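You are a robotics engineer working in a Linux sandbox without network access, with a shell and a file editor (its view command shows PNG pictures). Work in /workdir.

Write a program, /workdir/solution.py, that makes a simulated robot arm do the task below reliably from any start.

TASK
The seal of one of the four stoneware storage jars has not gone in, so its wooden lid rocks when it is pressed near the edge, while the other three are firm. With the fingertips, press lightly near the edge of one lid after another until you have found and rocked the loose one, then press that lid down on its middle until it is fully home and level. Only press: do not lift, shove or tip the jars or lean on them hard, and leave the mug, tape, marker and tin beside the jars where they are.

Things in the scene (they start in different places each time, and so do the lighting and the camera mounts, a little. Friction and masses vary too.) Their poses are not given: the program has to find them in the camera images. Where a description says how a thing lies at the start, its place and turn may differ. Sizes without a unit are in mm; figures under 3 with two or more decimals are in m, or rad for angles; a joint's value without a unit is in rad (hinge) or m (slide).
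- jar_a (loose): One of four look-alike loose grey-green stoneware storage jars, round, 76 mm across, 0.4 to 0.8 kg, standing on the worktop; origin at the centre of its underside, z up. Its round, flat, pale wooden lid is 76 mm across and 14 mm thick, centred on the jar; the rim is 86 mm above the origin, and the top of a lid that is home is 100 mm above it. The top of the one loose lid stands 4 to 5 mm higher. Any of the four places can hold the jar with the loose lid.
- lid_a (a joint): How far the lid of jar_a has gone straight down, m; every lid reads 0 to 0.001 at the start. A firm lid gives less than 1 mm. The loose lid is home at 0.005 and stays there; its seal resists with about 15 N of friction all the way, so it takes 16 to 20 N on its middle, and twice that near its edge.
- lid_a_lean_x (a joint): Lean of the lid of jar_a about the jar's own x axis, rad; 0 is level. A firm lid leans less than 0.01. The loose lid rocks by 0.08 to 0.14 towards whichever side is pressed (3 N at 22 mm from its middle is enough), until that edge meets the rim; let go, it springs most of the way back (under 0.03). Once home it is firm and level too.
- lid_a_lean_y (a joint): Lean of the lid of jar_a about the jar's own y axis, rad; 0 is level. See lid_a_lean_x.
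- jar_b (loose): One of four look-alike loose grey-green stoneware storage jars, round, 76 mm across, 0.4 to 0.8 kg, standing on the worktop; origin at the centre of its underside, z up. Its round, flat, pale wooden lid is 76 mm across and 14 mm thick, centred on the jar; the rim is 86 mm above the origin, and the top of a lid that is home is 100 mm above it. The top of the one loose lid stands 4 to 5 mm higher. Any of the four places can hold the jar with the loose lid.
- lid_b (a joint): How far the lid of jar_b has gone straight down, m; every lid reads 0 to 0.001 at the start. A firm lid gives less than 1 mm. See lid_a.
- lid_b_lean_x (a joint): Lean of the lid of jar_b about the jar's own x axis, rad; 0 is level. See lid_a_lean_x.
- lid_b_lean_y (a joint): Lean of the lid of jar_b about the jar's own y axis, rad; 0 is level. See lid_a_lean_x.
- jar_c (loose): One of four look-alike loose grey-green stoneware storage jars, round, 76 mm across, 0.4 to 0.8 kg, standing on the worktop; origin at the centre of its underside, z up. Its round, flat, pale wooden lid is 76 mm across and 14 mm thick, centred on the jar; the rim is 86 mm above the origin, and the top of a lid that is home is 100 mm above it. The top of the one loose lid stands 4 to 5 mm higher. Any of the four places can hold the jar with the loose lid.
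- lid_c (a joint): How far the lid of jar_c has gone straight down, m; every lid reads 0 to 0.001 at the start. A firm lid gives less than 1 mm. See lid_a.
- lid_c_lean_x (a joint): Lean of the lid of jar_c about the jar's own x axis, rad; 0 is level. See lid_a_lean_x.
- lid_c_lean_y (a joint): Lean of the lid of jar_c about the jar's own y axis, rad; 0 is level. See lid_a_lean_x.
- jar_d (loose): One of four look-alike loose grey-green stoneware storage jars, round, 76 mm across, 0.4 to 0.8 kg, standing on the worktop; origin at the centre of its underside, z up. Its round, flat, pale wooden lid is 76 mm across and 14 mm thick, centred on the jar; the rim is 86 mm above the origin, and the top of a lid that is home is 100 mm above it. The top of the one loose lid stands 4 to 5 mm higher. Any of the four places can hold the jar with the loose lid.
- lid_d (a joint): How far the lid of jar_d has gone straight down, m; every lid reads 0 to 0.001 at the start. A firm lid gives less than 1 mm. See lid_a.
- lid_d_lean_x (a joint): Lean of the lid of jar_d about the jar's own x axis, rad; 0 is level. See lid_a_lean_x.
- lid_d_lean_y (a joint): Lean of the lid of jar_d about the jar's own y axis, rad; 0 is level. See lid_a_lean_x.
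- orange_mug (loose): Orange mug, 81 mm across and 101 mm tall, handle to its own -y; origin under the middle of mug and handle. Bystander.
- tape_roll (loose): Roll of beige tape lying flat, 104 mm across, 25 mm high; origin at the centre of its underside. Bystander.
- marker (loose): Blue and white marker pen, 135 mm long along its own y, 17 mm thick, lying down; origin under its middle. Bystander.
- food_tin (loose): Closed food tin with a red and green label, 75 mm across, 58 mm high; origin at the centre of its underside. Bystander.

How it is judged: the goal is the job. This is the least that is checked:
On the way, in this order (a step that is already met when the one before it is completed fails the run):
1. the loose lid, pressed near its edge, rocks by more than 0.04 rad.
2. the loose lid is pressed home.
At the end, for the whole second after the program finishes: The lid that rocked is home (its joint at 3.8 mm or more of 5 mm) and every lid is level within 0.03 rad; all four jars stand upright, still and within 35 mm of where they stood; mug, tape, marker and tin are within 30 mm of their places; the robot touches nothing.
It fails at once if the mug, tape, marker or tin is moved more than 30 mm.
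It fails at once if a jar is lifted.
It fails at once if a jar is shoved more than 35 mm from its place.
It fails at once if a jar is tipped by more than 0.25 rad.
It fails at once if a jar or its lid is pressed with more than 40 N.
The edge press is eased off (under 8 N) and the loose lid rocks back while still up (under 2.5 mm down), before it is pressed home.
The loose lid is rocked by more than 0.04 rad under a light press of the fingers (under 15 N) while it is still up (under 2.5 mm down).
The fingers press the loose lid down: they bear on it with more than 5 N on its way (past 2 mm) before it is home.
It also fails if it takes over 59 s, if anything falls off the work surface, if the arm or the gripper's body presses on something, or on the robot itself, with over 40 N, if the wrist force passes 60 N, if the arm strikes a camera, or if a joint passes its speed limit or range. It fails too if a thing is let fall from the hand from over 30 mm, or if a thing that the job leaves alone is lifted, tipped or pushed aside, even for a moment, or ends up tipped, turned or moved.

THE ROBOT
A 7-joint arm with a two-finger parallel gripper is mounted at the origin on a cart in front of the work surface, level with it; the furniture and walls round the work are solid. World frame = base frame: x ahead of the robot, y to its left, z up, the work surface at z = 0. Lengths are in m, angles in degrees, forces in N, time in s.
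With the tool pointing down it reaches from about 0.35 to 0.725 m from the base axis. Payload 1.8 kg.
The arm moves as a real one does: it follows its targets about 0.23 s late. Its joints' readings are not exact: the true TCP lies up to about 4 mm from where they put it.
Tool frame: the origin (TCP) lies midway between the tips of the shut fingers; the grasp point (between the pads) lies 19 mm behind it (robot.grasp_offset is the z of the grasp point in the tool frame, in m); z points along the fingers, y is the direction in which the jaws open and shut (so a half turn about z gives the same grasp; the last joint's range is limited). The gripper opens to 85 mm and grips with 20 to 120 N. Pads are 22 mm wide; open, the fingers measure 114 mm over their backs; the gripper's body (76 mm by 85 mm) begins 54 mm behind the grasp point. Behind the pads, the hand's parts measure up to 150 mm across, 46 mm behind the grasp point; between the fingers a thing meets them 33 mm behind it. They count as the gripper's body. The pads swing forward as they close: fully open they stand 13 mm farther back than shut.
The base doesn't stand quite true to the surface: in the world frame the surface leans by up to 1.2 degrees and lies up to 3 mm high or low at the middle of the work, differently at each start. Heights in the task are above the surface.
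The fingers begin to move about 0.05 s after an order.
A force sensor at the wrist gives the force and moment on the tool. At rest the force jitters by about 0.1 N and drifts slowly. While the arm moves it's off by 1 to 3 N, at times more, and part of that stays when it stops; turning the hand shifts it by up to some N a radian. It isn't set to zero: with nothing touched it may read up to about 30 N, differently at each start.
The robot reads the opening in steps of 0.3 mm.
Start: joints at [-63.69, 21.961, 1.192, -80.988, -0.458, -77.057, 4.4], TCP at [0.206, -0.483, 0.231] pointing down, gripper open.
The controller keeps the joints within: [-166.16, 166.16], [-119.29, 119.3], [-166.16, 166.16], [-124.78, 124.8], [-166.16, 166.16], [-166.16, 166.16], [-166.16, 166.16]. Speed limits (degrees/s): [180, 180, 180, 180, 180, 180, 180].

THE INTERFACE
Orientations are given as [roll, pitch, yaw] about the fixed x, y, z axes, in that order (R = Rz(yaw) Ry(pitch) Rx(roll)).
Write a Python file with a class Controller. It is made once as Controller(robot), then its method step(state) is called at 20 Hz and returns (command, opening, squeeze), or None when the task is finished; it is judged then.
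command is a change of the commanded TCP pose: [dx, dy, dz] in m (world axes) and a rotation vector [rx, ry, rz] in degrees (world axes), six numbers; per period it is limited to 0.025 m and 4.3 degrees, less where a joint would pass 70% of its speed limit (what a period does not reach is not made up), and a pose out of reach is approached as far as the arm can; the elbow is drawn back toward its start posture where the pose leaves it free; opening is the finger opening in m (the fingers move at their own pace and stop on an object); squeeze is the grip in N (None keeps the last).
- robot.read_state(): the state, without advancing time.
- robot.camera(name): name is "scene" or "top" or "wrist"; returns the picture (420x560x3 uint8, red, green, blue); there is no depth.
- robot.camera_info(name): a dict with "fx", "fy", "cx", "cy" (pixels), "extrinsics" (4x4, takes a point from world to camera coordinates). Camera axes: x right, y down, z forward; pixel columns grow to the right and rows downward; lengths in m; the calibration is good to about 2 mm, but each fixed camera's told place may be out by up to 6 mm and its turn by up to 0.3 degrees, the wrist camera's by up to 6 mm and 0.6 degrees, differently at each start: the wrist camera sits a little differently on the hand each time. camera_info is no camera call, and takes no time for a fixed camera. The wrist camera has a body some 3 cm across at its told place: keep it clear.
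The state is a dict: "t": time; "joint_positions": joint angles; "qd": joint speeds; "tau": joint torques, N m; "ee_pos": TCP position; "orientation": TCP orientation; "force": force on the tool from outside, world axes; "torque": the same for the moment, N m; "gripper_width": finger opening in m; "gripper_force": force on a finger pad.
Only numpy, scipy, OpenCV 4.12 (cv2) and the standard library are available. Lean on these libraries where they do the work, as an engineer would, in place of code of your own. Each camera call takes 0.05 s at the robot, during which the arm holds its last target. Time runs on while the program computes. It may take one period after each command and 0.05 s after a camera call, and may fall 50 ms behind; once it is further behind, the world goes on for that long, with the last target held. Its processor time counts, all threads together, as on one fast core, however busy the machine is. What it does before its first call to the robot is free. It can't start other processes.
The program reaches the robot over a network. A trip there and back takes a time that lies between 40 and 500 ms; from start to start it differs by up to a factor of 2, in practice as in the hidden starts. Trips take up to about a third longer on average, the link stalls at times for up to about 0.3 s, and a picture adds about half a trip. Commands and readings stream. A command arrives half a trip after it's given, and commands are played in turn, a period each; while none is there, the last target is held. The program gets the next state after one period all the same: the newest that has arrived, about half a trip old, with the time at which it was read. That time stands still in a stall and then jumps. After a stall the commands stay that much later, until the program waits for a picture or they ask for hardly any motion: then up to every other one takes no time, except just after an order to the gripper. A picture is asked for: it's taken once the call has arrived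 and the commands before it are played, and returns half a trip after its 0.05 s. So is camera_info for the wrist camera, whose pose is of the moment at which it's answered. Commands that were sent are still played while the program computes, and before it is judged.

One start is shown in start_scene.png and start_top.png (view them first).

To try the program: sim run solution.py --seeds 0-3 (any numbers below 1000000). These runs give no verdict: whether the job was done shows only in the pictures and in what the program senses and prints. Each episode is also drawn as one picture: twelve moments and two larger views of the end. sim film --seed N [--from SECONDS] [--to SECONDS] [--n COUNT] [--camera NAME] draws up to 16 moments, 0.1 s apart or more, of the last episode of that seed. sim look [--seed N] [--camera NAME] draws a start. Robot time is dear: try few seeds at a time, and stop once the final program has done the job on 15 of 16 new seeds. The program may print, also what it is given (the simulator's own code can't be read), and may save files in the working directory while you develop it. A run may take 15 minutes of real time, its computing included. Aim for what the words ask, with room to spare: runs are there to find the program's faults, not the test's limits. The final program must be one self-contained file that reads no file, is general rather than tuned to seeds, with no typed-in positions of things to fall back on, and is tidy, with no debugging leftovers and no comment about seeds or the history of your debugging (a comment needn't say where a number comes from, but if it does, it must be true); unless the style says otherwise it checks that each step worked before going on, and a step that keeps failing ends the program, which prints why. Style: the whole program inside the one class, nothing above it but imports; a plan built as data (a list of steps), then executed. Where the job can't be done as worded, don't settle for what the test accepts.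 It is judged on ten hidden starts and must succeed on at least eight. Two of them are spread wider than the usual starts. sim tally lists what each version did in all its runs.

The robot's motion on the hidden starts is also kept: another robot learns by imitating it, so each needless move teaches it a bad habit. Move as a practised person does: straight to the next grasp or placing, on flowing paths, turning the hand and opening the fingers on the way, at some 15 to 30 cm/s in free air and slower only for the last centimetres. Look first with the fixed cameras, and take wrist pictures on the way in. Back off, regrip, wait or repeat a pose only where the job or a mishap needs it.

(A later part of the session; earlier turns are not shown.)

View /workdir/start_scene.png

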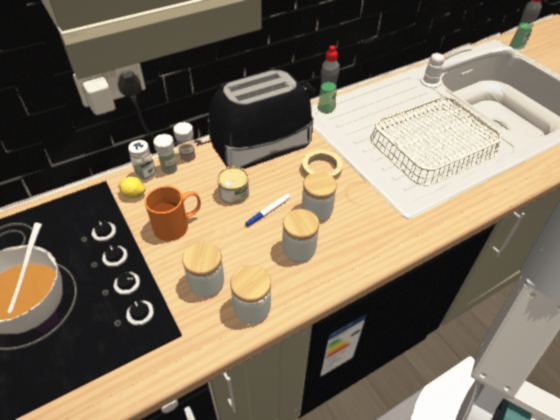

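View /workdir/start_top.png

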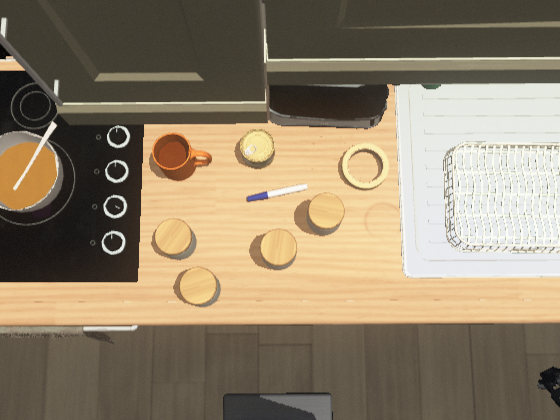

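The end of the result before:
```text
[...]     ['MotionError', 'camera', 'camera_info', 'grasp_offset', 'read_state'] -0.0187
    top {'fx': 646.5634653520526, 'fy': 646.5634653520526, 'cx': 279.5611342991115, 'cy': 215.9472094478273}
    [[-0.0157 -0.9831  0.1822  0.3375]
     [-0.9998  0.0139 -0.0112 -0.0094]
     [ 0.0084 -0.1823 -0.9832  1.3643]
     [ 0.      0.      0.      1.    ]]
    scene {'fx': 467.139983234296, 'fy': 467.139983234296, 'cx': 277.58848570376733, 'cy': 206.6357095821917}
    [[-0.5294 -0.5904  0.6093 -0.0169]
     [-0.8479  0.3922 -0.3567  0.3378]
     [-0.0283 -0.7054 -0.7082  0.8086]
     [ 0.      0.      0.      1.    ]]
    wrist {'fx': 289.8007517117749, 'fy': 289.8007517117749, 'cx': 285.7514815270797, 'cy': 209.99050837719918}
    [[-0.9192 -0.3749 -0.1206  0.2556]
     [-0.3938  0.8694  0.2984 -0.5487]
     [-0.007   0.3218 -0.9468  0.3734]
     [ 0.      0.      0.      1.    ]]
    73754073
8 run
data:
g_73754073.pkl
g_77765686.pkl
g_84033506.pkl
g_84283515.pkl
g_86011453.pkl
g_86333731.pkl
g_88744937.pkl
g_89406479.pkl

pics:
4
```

```bash
cd /workdir; cat > dev/sheet.py <<'E'
import pickle,glob,cv2,numpy as np,os
fs=sorted(glob.glob('data/g_*.pkl'),key=os.path.getmtime)
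D=[pickle.load(open(f,'rb')) for f in fs]
def sheet(ims,n,name):
    rows=[np.hstack(ims[i:i+n]) for i in range(0,len(ims),n)]
    cv2.imwrite(name,np.vstack(rows)[...,::-1])
sheet([cv2.resize(d['top'][90:340,110:430],None,fx=1.5,fy=1.5,interpolation=cv2.INTER_CUBIC) for d in D],4,'pics/top.png')
sheet([cv2.resize(d['scene'][110:360,90:410],None,fx=1.5,fy=1.5,interpolation=cv2.INTER_CUBIC) for d in D],4,'pics/scene.png')
sheet([d['wrist'] for d in D[:2]],2,'pics/wrist.png')
E
python3 dev/sheet.py; python3 -c "import matplotlib; print(1)"
```

View /workdir/pics/top.png

View /workdir/pics/scene.png

View /workdir/pics/wrist.png

```text
Traceback (most recent call last):
  File "<string>", line 1, in <module>
    import matplotlib; print(1)
    ^^^^^^^^^^^^^^^^^
ModuleNotFoundError: No module named 'matplotlib'
```

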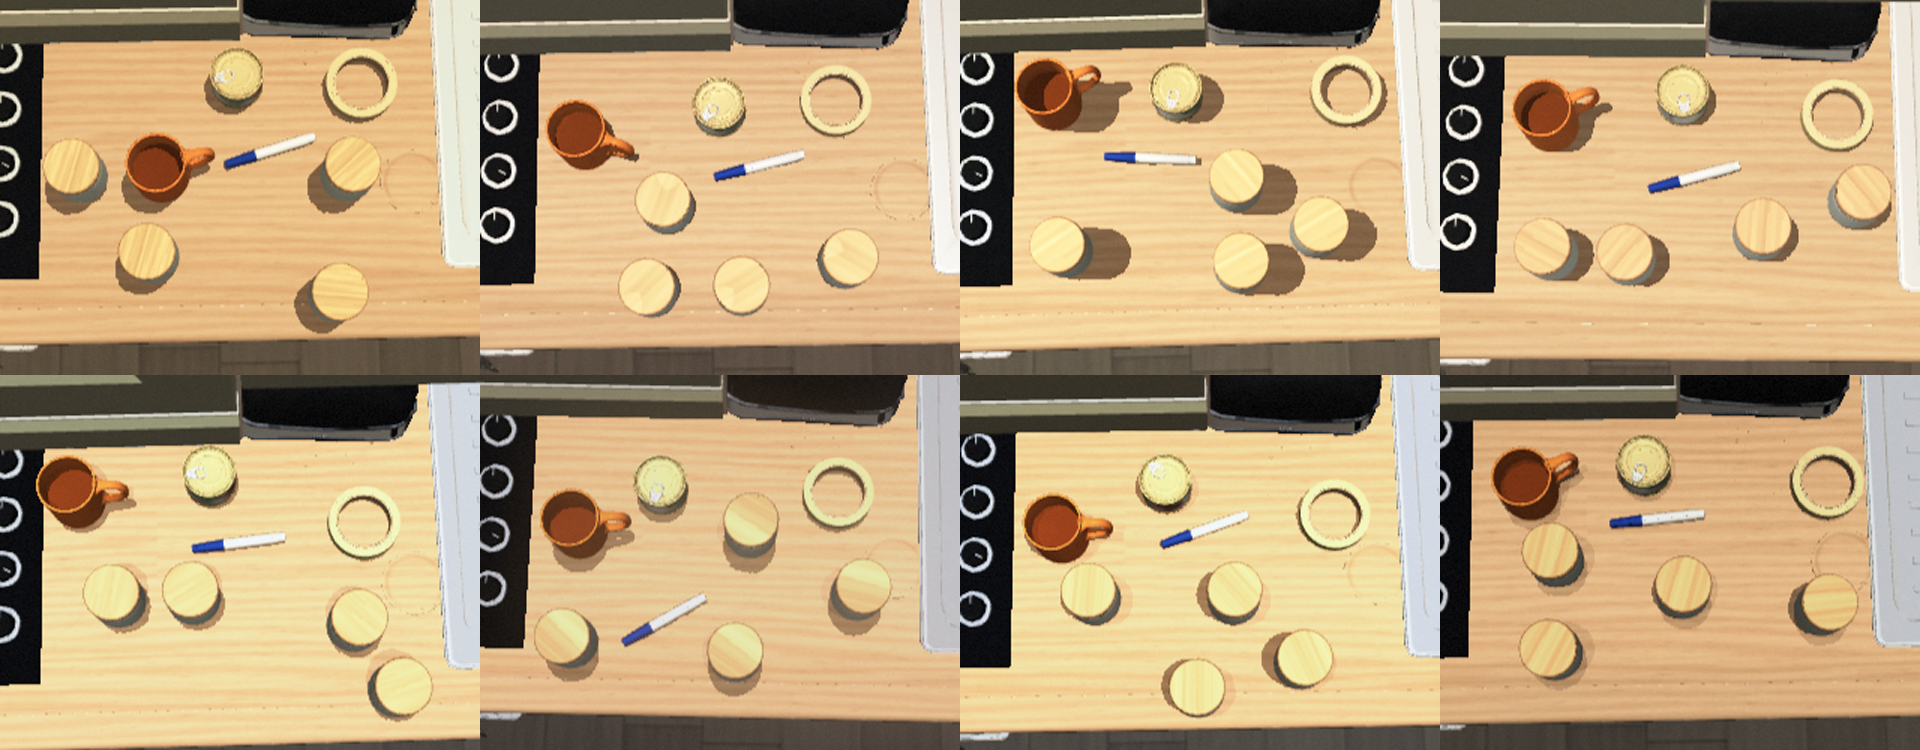

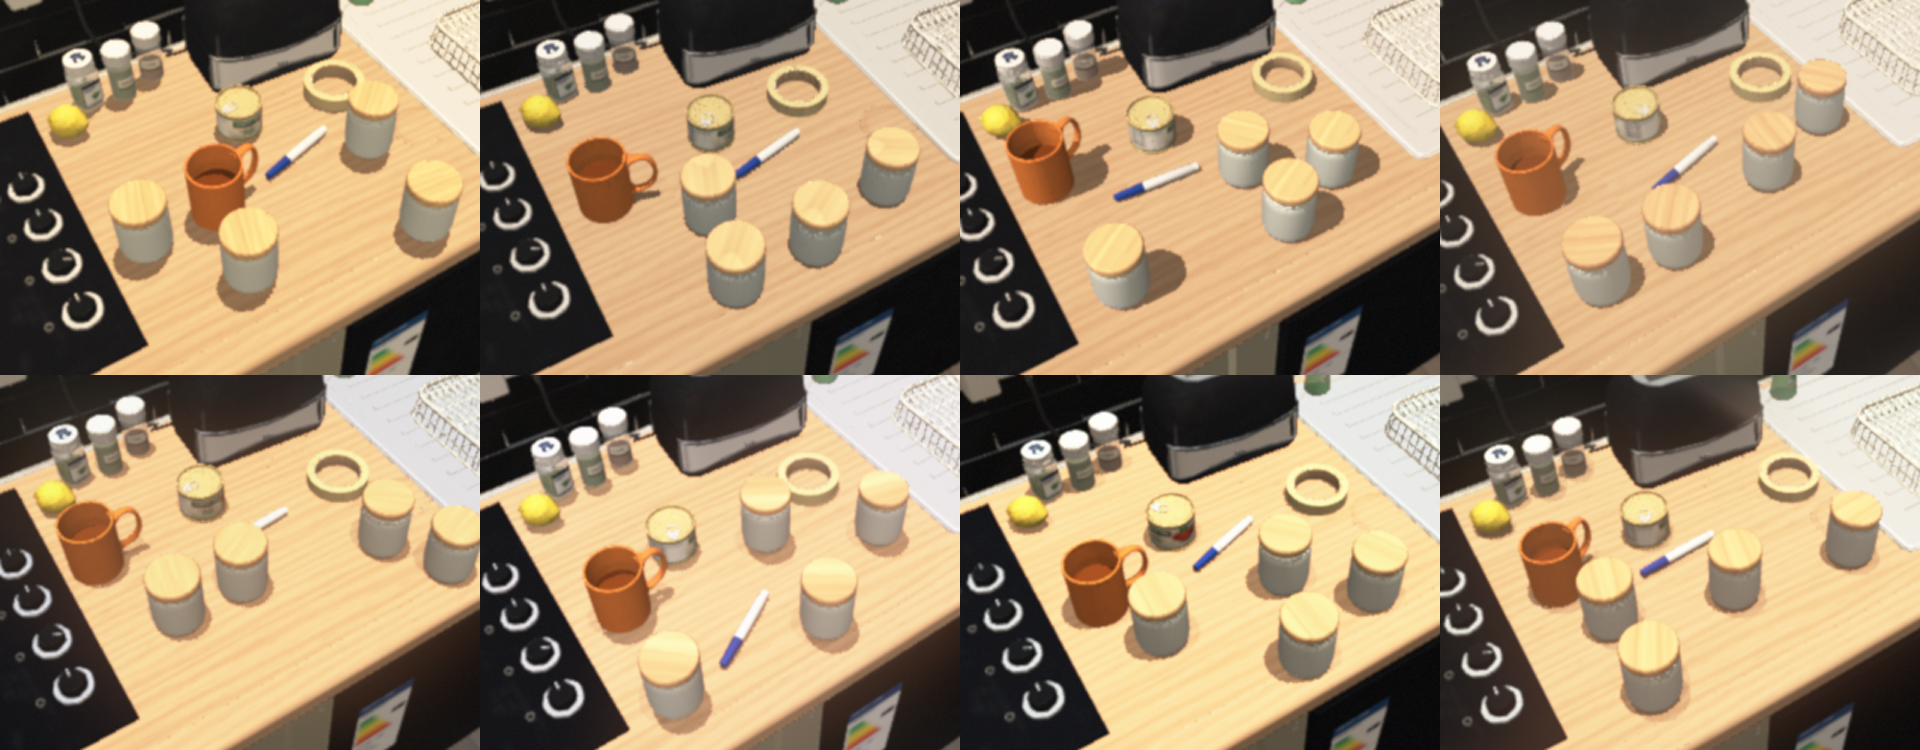

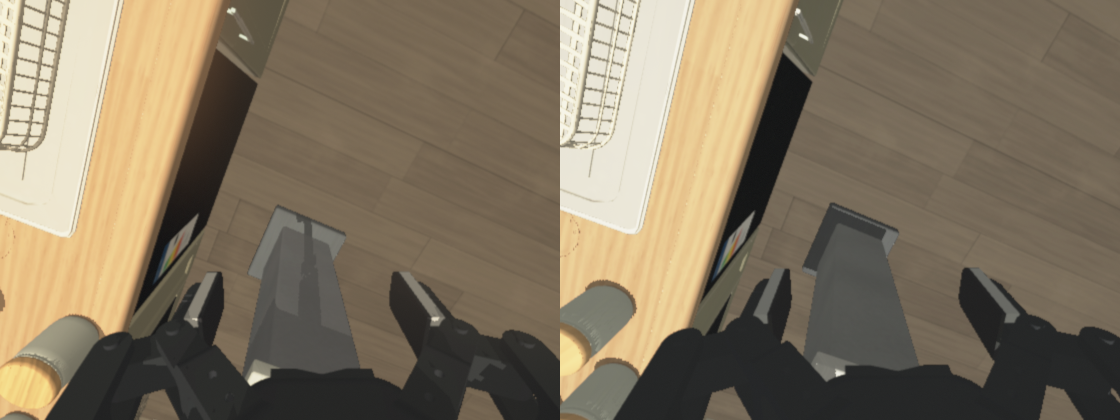

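```bash
cd /workdir; cat > dev/det.py <<'E'
import pickle,glob,cv2,numpy as np,os,time
from scipy.spatial.transform import Rotation as R
np.set_printoptions(precision=4,suppress=True,linewidth=160)
fs=sorted(glob.glob('data/g_*.pkl'),key=os.path.getmtime)
D=[pickle.load(open(f,'rb')) for f in fs]
def proj(i,P):
    E=np.array(i['extrinsics']); c=P@E[:3,:3].T+E[:3,3]
    return np.stack([i['fx']*c[...,0]/c[...,2]+i['cx'],i['fy']*c[...,1]/c[...,2]+i['cy']],-1)
def samp(im,i,P):
    uv=proj(i,P).astype(np.float32); return cv2.remap(im,uv[...,0],uv[...,1],cv2.INTER_LINEAR)
out=[]
for d in D:
    s=d['state'];T=np.eye(4);T[:3,:3]=R.from_euler('xyz',s['orientation'],degrees=True).as_matrix();T[:3,3]=s['ee_pos']
    H=np.linalg.inv(T)@np.linalg.inv(d['wrist_info']['extrinsics']); print(H[:3,3],R.from_matrix(H[:3,:3]).as_euler('xyz',degrees=True))
    X,Y=np.meshgrid(np.arange(.75,.28,-.001),np.arange(.32,-.32,-.001),indexing='ij')
    P=np.stack([X,Y,X*0+.1],-1)
    a=samp(d['top'],d['top_info'],P);b=samp(d['scene'],d['scene_info'],P)
    out.append(np.hstack([a,b,a//2+b//2]))
cv2.imwrite('pics/o.png',np.vstack(out[:3])[...,::-1])
cv2.imwrite('pics/z.png',np.hstack([cv2.resize(D[4]['top'][200:330,150:420],None,fx=4,fy=4,interpolation=cv2.INTER_NEAREST),cv2.resize(D[0]['wrist'][240:370,170:460],None,fx=4,fy=4,interpolation=cv2.INTER_NEAREST)])[...,::-1])
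E
python3 dev/det.py
```

View /workdir/pics/o.png

View /workdir/pics/z.png

```text
[ 0.0804 -0.0145 -0.1428] [-18.5634   0.047   90.0127]
[ 0.0804 -0.0138 -0.1429] [-18.5458   0.2079  90.0046]
[ 0.0804 -0.0144 -0.1429] [-18.5569   0.0636  90.0126]
[ 0.0804 -0.0145 -0.1428] [-18.565    0.0483  90.0132]
[ 0.0804 -0.0146 -0.1428] [-18.5664   0.0205  90.0154]
[ 0.0804 -0.0142 -0.1429] [-18.5601   0.1315  90.0101]
[ 0.0803 -0.0146 -0.1428] [-18.5827  -0.0062  90.03  ]
[ 0.0804 -0.0142 -0.1429] [-18.5468   0.1478  89.999 ]
```

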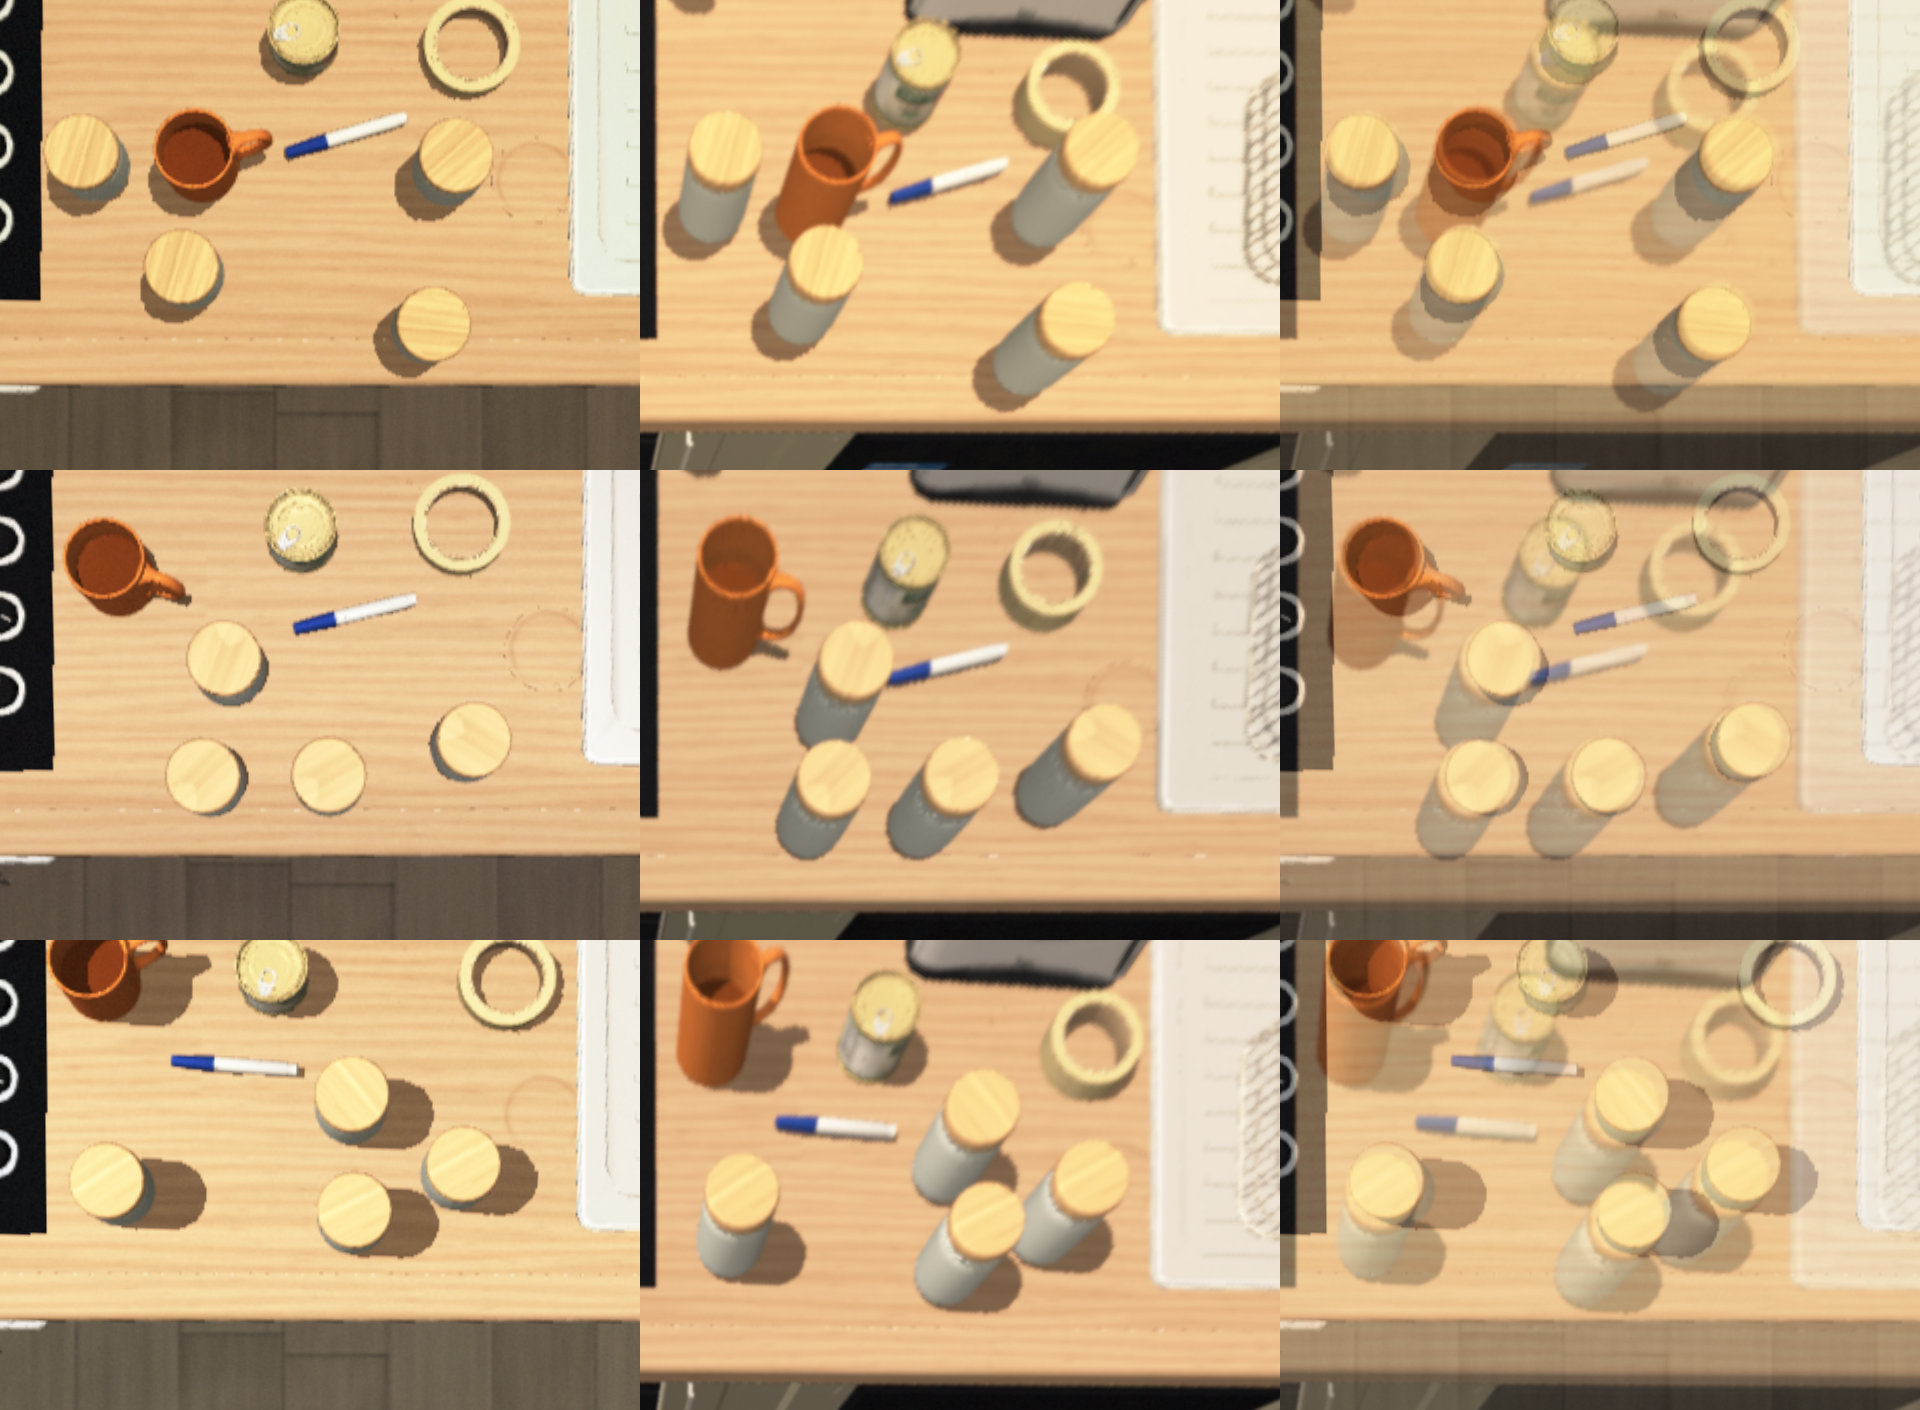

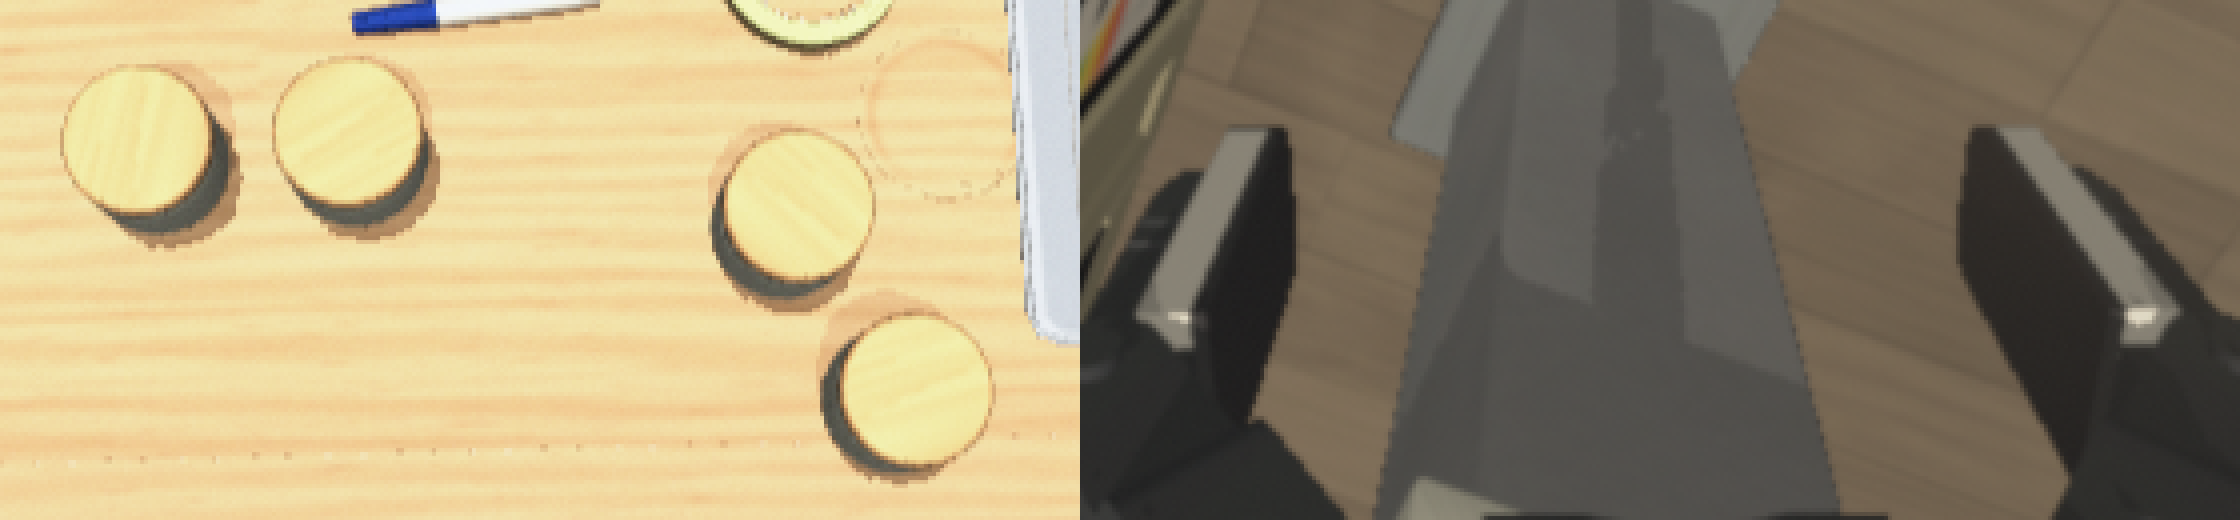

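```bash
cd /workdir; cat > dev/det2.py <<'E'
import pickle,glob,cv2,numpy as np,os,time
from scipy import ndimage
np.set_printoptions(precision=3,suppress=True,linewidth=160)
fs=sorted(glob.glob('data/g_*.pkl'),key=os.path.getmtime)
D=[pickle.load(open(f,'rb')) for f in fs]
def proj(i,P):
    E=np.array(i['extrinsics']); c=P@E[:3,:3].T+E[:3,3]
    return np.stack([i['fx']*c[...,0]/c[...,2]+i['cx'],i['fy']*c[...,1]/c[...,2]+i['cy']],-1)
def samp(im,i,P):
    uv=proj(i,P).astype(np.float32); return cv2.remap(im,uv[...,0],uv[...,1],cv2.INTER_LINEAR,borderMode=cv2.BORDER_REPLICATE)
def ringmap(g,r,gap,cap):
    n=int(r+2); H,W=g.shape; S=np.zeros((H-2*n,W-2*n),np.float32)
    A=np.linspace(0,2*np.pi,40,endpoint=False)
    for a in A:
        u=np.array([np.cos(a),np.sin(a)]); c=np.array([(W-1)/2,(H-1)/2])
        f=lambda q:cv2.getRectSubPix(g,(W-2*n,H-2*n),tuple(c+q*u))
        S+=np.clip(f(r-gap)-f(r),-cap,cap)
    return np.pad(S/len(A)/cap,n)
for d in D:
    t=time.process_time()
    px=.0015
    X,Y=np.meshgrid(np.arange(.25,.82,px),np.arange(-.42,.42,px),indexing='ij')
    P=np.stack([X,Y,X*0+.1],-1)
    a=samp(d['top'],d['top_info'],P).astype(np.float32)
    g=np.log(a[...,1]+8)
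    S=ringmap(g,.038/px,.004/px,.06)
    pk=np.argwhere((S==ndimage.maximum_filter(S,31))&(S>.2)); pk=sorted(pk,key=lambda p:-S[tuple(p)])[:9]
    print('--',time.process_time()-t)
    for p in pk:
        c=P[tuple(p)]
        rr,aa=np.meshgrid(np.linspace(.005,.03,8),np.linspace(0,6.28,32))
        disc=c+np.stack([rr*np.cos(aa),rr*np.sin(aa),0*aa],-1)
        l=samp(d['top'],d['top_info'],disc).reshape(-1,3).astype(float)
        cam=np.linalg.inv(d['scene_info']['extrinsics'])[:3,3]; b=np.arctan2(*(cam-c)[1::-1])
        zz,aa=np.meshgrid(np.linspace(.03,.07,8),b+np.linspace(-.6,.6,9))
        body=np.stack([c[0]+.038*np.cos(aa),c[1]+.038*np.sin(aa),zz],-1)
        B=samp(d['scene'],d['scene_info'],body).reshape(-1,3).astype(float)
        L=samp(d['scene'],d['scene_info'],c+(disc-c)*.7).reshape(-1,3).astype(float)
        sat=lambda v:(v[:,0]-v[:,2])/(v[:,0]+1)
        print(c[:2],'ring %.2f'%S[tuple(p)],l.mean(0).round(),'tex %.3f'%(l[:,1].std()/l[:,1].mean()),'lidsat',np.percentile(sat(L),[10,50]),'body',np.percentile(sat(B),[25,50,90]))
E
python3 dev/det2.py
```

```text
-- 0.059286326000000056
[ 0.426 -0.112] ring 1.00 [246. 212. 135.] tex 0.036 lidsat [0.421 0.439] body [0.18  0.182 0.187]
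[ 0.426 -0.111] ring 1.00 [246. 211. 135.] tex 0.036 lidsat [0.421 0.439] body [0.179 0.181 0.191]
[0.483 0.138] ring 1.00 [246. 211. 135.] tex 0.038 lidsat [0.416 0.435] body [0.181 0.182 0.205]
[0.483 0.14 ] ring 1.00 [246. 210. 134.] tex 0.041 lidsat [0.416 0.435] body [0.18  0.182 0.209]
[0.484 0.14 ] ring 1.00 [246. 210. 134.] tex 0.041 lidsat [0.416 0.435] body [0.18  0.182 0.189]
[0.598 0.239] ring 1.00 [245. 209. 133.] tex 0.039 lidsat [0.417 0.435] body [0.179 0.181 0.185]
[ 0.595 -0.136] ring 1.00 [246. 211. 134.] tex 0.037 lidsat [0.409 0.429] body [0.18  0.181 0.186]
[ 0.696 -0.142] ring 0.64 [232. 189. 131.] tex 0.063 lidsat [0.357 0.414] body [0.395 0.432 0.445]
[0.718 0.018] ring 0.61 [236. 213. 143.] tex 0.068 lidsat [0.223 0.427] body [0.271 0.298 0.343]
-- 0.06700922999999981
[ 0.444 -0.009] ring 1.00 [250. 226. 163.] tex 0.023 lidsat [0.377 0.398] body [0.101 0.103 0.109]
[0.444 0.116] ring 1.00 [250. 226. 163.] tex 0.024 lidsat [0.374 0.394] body [0.101 0.104 0.11 ]
[0.444 0.117] ring 1.00 [250. 226. 163.] tex 0.024 lidsat [0.375 0.396] body [0.101 0.103 0.109]
[ 0.445 -0.009] ring 1.00 [250. 226. 163.] tex 0.024 lidsat [0.381 0.398] body [0.101 0.103 0.108]
[ 0.445 -0.007] ring 1.00 [250. 226. 163.] tex 0.025 lidsat [0.381 0.4  ] body [0.101 0.103 0.109]
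[0.445 0.117] ring 1.00 [250. 226. 162.] tex 0.024 lidsat [0.377 0.397] body [0.101 0.103 0.109]
[ 0.48  -0.153] ring 1.00 [250. 225. 162.] tex 0.024 lidsat [0.385 0.402] body [0.101 0.103 0.109]
[ 0.48  -0.151] ring 1.00 [250. 225. 162.] tex 0.025 lidsat [0.385 0.403] body [0.101 0.102 0.108]
[ 0.481 -0.154] ring 1.00 [250. 225. 162.] tex 0.024 lidsat [0.381 0.402] body [0.101 0.103 0.109]
-- 0.038689713000000125
[ 0.48  -0.034] ring 1.00 [253. 235. 166.] tex 0.017 lidsat [0.369 0.403] body [0.122 0.125 0.129]
[ 0.481 -0.034] ring 1.00 [253. 235. 166.] tex 0.017 lidsat [0.369 0.403] body [0.122 0.125 0.129]
[0.51  0.213] ring 1.00 [254. 238. 170.] tex 0.016 lidsat [0.369 0.407] body [0.121 0.124 0.135]
[0.51  0.215] ring 1.00 [254. 238. 170.] tex 0.016 lidsat [0.369 0.407] body [0.121 0.124 0.137]
[0.511 0.215] ring 1.00 [254. 238. 170.] tex 0.016 lidsat [0.373 0.405] body [0.122 0.124 0.164]
[ 0.525 -0.142] ring 1.00 [253. 233. 164.] tex 0.017 lidsat [0.377 0.403] body [0.123 0.125 0.141]
[ 0.526 -0.144] ring 1.00 [253. 233. 164.] tex 0.017 lidsat [0.376 0.403] body [0.123 0.125 0.196]
[ 0.526 -0.142] ring 1.00 [253. 234. 164.] tex 0.017 lidsat [0.378 0.403] body [0.123 0.125 0.154]
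[ 0.528 -0.144] ring 1.00 [253. 234. 164.] tex 0.018 lidsat [0.38  0.404] body [0.123 0.125 0.234]
-- 0.03838713500000002
[0.51  0.102] ring 1.00 [249. 216. 154.] tex 0.034 lidsat [0.39  0.406] body [0.153 0.156 0.167]
[0.511 0.104] ring 1.00 [249. 216. 154.] tex 0.032 lidsat [0.39  0.406] body [0.152 0.154 0.167]
[ 0.544 -0.079] ring 1.00 [248. 214. 152.] tex 0.034 lidsat [0.393 0.406] body [0.149 0.15  0.158]
[ 0.546 -0.081] ring 1.00 [248. 214. 152.] tex 0.034 lidsat [0.394 0.406] body [0.149 0.15  0.157]
[ 0.546 -0.079] ring 1.00 [248. 214. 152.] tex 0.034 lidsat [0.393 0.406] body [0.148 0.15  0.156]
[ 0.591 -0.214] ring 1.00 [248. 213. 151.] tex 0.034 lidsat [0.386 0.398] body [0.133 0.138 0.142]
[ 0.592 -0.214] ring 1.00 [248. 213. 151.] tex 0.033 lidsat [0.386 0.398] body [0.133 0.137 0.141]
[0.519 0.213] ring 0.99 [249. 216. 154.] tex 0.031 lidsat [0.395 0.41 ] body [0.15  0.155 0.166]
[0.726 0.026] ring 0.60 [235. 219. 158.] tex 0.099 lidsat [0.148 0.355] body [0.188 0.195 0.404]
-- 0.03905983099999988
[ 0.432 -0.198] ring 1.00 [242. 233. 165.] tex 0.012 lidsat [0.352 0.368] body [0.183 0.19  0.203]
[ 0.432 -0.196] ring 1.00 [242. 233. 165.] tex 0.012 lidsat [0.352 0.368] body [0.184 0.19  0.207]
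[ 0.433 -0.198] ring 1.00 [242. 233. 165.] tex 0.012 lidsat [0.352 0.368] body [0.182 0.19  0.203]
[ 0.523 -0.144] ring 1.00 [242. 232. 164.] tex 0.013 lidsat [0.355 0.367] body [0.205 0.209 0.22 ]
[ 0.525 -0.145] ring 1.00 [242. 233. 165.] tex 0.012 lidsat [0.355 0.367] body [0.204 0.209 0.219]
[ 0.525 -0.144] ring 1.00 [242. 233. 165.] tex 0.013 lidsat [0.355 0.367] body [0.205 0.209 0.223]
[0.567 0.077] ring 1.00 [242. 233. 165.] tex 0.012 lidsat [0.355 0.371] body [0.217 0.219 0.23 ]
[0.567 0.18 ] ring 1.00 [242. 232. 164.] tex 0.014 lidsat [0.359 0.375] body [0.208 0.212 0.227]
[0.612 0.335] ring 0.57 [53. 55. 59.] tex 1.183 lidsat [-0.015  0.234] body [0.078 0.216 0.326]
-- 0.04005009999999998
[ 0.454 -0.013] ring 1.00 [231. 211. 150.] tex 0.063 lidsat [0.317 0.356] body [0.162 0.165 0.178]
[ 0.456 -0.013] ring 1.00 [231. 213. 151.] tex 0.062 lidsat [0.305 0.35 ] body [0.162 0.166 0.174]
[ 0.457 -0.013] ring 1.00 [231. 214. 152.] tex 0.062 lidsat [0.289 0.346] body [0.162 0.164 0.171]
[0.469 0.219] ring 1.00 [231. 212. 150.] tex 0.065 lidsat [0.28  0.339] body [0.139 0.145 0.204]
[0.471 0.219] ring 1.00 [231. 213. 151.] tex 0.064 lidsat [0.272 0.335] body [0.139 0.145 0.175]
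[ 0.549 -0.184] ring 1.00 [231. 213. 152.] tex 0.061 lidsat [0.291 0.339] body [0.159 0.161 0.17 ]
[ 0.636 -0.031] ring 0.99 [231. 214. 152.] tex 0.061 lidsat [0.248 0.283] body [0.162 0.166 0.177]
[0.54  0.336] ring 0.63 [52. 50. 51.] tex 1.059 lidsat [-0.08  -0.034] body [0.029 0.069 0.156]
[ 0.664 -0.148] ring 0.61 [231. 200. 150.] tex 0.053 lidsat [0.264 0.336] body [0.302 0.368 0.406]
-- 0.04209912800000004
[0.42  0.021] ring 1.00 [242. 233. 162.] tex 0.020 lidsat [0.324 0.348] body [0.158 0.161 0.168]
[0.42  0.023] ring 1.00 [242. 233. 162.] tex 0.019 lidsat [0.324 0.348] body [0.159 0.162 0.168]
[0.42  0.024] ring 1.00 [242. 233. 162.] tex 0.020 lidsat [0.324 0.348] body [0.158 0.161 0.167]
[ 0.454 -0.121] ring 1.00 [242. 233. 162.] tex 0.018 lidsat [0.323 0.348] body [0.16  0.161 0.167]
[ 0.456 -0.123] ring 1.00 [242. 233. 162.] tex 0.018 lidsat [0.324 0.348] body [0.158 0.161 0.168]
[ 0.456 -0.121] ring 1.00 [242. 233. 162.] tex 0.018 lidsat [0.324 0.348] body [0.16  0.162 0.167]
[ 0.549 -0.031] ring 1.00 [242. 232. 161.] tex 0.018 lidsat [0.319 0.339] body [0.158 0.161 0.168]
[ 0.549 -0.03 ] ring 1.00 [242. 232. 161.] tex 0.019 lidsat [0.319 0.339] body [0.159 0.161 0.168]
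[0.552 0.167] ring 1.00 [242. 231. 160.] tex 0.020 lidsat [0.323 0.348] body [0.16  0.163 0.169]
-- 0.03659981999999995
[0.462 0.168] ring 1.00 [231. 201. 132.] tex 0.045 lidsat [0.329 0.349] body [0.199 0.203 0.209]
[0.463 0.168] ring 1.00 [231. 201. 132.] tex 0.045 lidsat [0.329 0.349] body [0.199 0.203 0.207]
[0.463 0.17 ] ring 1.00 [231. 201. 132.] tex 0.046 lidsat [0.329 0.349] body [0.199 0.201 0.209]
[0.465 0.17 ] ring 1.00 [231. 201. 132.] tex 0.045 lidsat [0.329 0.349] body [0.199 0.201 0.21 ]
[ 0.519 -0.199] ring 1.00 [231. 201. 132.] tex 0.045 lidsat [0.322 0.345] body [0.185 0.19  0.198]
[ 0.544 -0.007] ring 1.00 [232. 202. 133.] tex 0.046 lidsat [0.329 0.345] body [0.206 0.209 0.217]
[ 0.546 -0.007] ring 1.00 [231. 202. 133.] tex 0.045 lidsat [0.329 0.345] body [0.204 0.209 0.216]
[0.594 0.168] ring 1.00 [231. 200. 132.] tex 0.046 lidsat [0.331 0.349] body [0.204 0.207 0.214]
[0.739 0.252] ring 0.63 [202. 158. 113.] tex 0.268 lidsat [0.357 0.427] body [0.369 0.389 0.682]
```

```bash
cd /workdir; cat > dev/t.py <<'E'
import pickle,glob,cv2,numpy as np,os
fs=sorted(glob.glob('data/g_*.pkl'),key=os.path.getmtime)
d=pickle.load(open(fs[0],'rb'))
cv2.imwrite('pics/z.png',np.hstack([cv2.resize(d[k][:250,:400],None,fx=2.4,fy=2.4) for k in('top','scene')])[...,::-1])
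E
python3 dev/t.py
cat > dev/exp.py <<'E'
import numpy as np, cv2, pickle
from scipy import ndimage
from scipy.spatial.transform import Rotation as R
def proj(i,P):
    E=np.array(i['extrinsics']); c=P@E[:3,:3].T+E[:3,3]
    return np.stack([i['fx']*c[...,0]/c[...,2]+i['cx'],i['fy']*c[...,1]/c[...,2]+i['cy']],-1)
def samp(im,i,P):
    uv=proj(i,P).astype(np.float32); return cv2.remap(im,uv[...,0],uv[...,1],cv2.INTER_LINEAR,borderMode=cv2.BORDER_REPLICATE)
def ringmap(g,r,gap,cap):
    n=int(r+2); H,W=g.shape; S=np.zeros((H-2*n,W-2*n),np.float32)
    A=np.linspace(0,2*np.pi,40,endpoint=False)
    for a in A:
        u=np.array([np.cos(a),np.sin(a)]); c=np.array([(W-1)/2,(H-1)/2])
        f=lambda q:cv2.getRectSubPix(g,(W-2*n,H-2*n),tuple(c+q*u))
        S+=np.clip(f(r-gap)-f(r),-cap,cap)
    return np.pad(S/len(A)/cap,n)
class Controller:
    def __init__(s,robot):
        s.r=robot; s.log=[]; s.pics=[]; s.g=s.run(); s.tag=''
    def step(s,st):
        s.st=st
        c=next(s.g,None)
        if c is None:
            pickle.dump(dict(log=s.log,pics=s.pics,jars=s.jars,winfo=s.winfo,top=s.top),open(f'data/e_{s.k}.pkl','wb')); print(s.k); return None
        s.p=s.p+c[:3]; s.log.append(dict(st,cmd=s.p.copy(),tag=s.tag))
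        return c,0.0,60
    def move(s,q,T,rv=np.zeros(3)):
        n=int(T*20); u=np.linspace(0,1,n+1); u=u**3*(10-15*u+6*u*u); d=q-s.p
        for k in np.diff(u): yield np.r_[d*k,rv*k]
    def wait(s,n):
        for _ in range(n): yield np.zeros(6)
    def pic(s):
        im=s.r.camera('wrist'); s.pics.append((s.tag,im,s.r.camera_info('wrist'),s.r.read_state()))
    def run(s):
        im=s.r.camera('top'); i=s.r.camera_info('top'); s.k=int(im.astype(int).sum()); s.top=(im,i); s.winfo=s.r.camera_info('wrist')
        px=.0015
        X,Y=np.meshgrid(np.arange(.25,.82,px),np.arange(-.42,.42,px),indexing='ij'); P=np.stack([X,Y,X*0+.1],-1)
        S=cv2.GaussianBlur(ringmap(np.log(samp(im,i,P)[...,1].astype(np.float32)+8),.038/px,.004/px,.06),(0,0),1)
        J=[]
        for _ in range(4):
            p=np.unravel_index(S.argmax(),S.shape); J.append(P[p]); S[np.linalg.norm(P-P[p],axis=-1)<.06]=0
        J.sort(key=lambda p:p[1]); s.jars=J; print(J)
        s.p=s.st['ee_pos'].copy()
        R0=R.from_euler('xyz',s.st['orientation'],degrees=True); R1=R.from_euler('xyz',[180,0,s.st['orientation'][2]],degrees=True)
        rv=(R1*R0.inv()).as_rotvec(degrees=True); ey=R1.as_matrix()[:,1]
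        for k,j in enumerate(J):
            e=j+ey*.028
            s.tag=f'go{k}'
            yield from s.move(e+[0,0,.04],2.2 if k==0 else 1.2,rv if k==0 else np.zeros(3)); yield from s.wait(8); s.pic()
            yield from s.move(e+[0,0,.014],.6); yield from s.wait(8)
            f0=s.st['force'][2]; s.tag=f'down{k}'
            while s.st['force'][2]-f0<7 and s.p[2]>.08: yield np.r_[0,0,-.0003,0,0,0]
            s.tag=f'hold{k}'
            yield from s.wait(12); s.pic(); s.tag=f'up{k}'
            for _ in range(30): yield np.r_[0,0,.0003,0,0,0]
            s.pic()
            yield from s.move(s.p+[0,0,.02],.5)
E
sim run dev/exp.py --seeds 0-1; ls pics
```

View /workdir/pics/z.png

```text
seed 0: ran (39.2 s, 0.05 s of it while the program computed)
  peaks (forces smoothed over 0.04 s; joint_speed as a share of its limit): {'wrist_N': 17.95, 'joint_speed': 0.24}
  printed:
    [array([ 0.592 , -0.2145,  0.1   ]), array([ 0.544, -0.081,  0.1  ]), array([0.5095, 0.102 , 0.1   ]), array([0.5185, 0.213 , 0.1   ])]
    89406479
seed 1: ran (38.63 s, 0.07 s of it while the program computed)
  peaks (forces smoothed over 0.04 s; joint_speed as a share of its limit): {'wrist_N': 13.31, 'joint_speed': 0.28}
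  printed:
    [array([ 0.595 , -0.1365,  0.1   ]), array([ 0.4255, -0.1125,  0.1   ]), array([0.4825, 0.1395, 0.1   ]), array([0.598, 0.24 , 0.1  ])]
    84283515
seed 0 drawn, picture: /workdir/pics/film_10_0.png
seed 1 drawn, picture: /workdir/pics/film_10_1.png
2 run
film_10_0.png
film_10_1.png
o.png
scene.png
top.png
wrist.png
z.png
```

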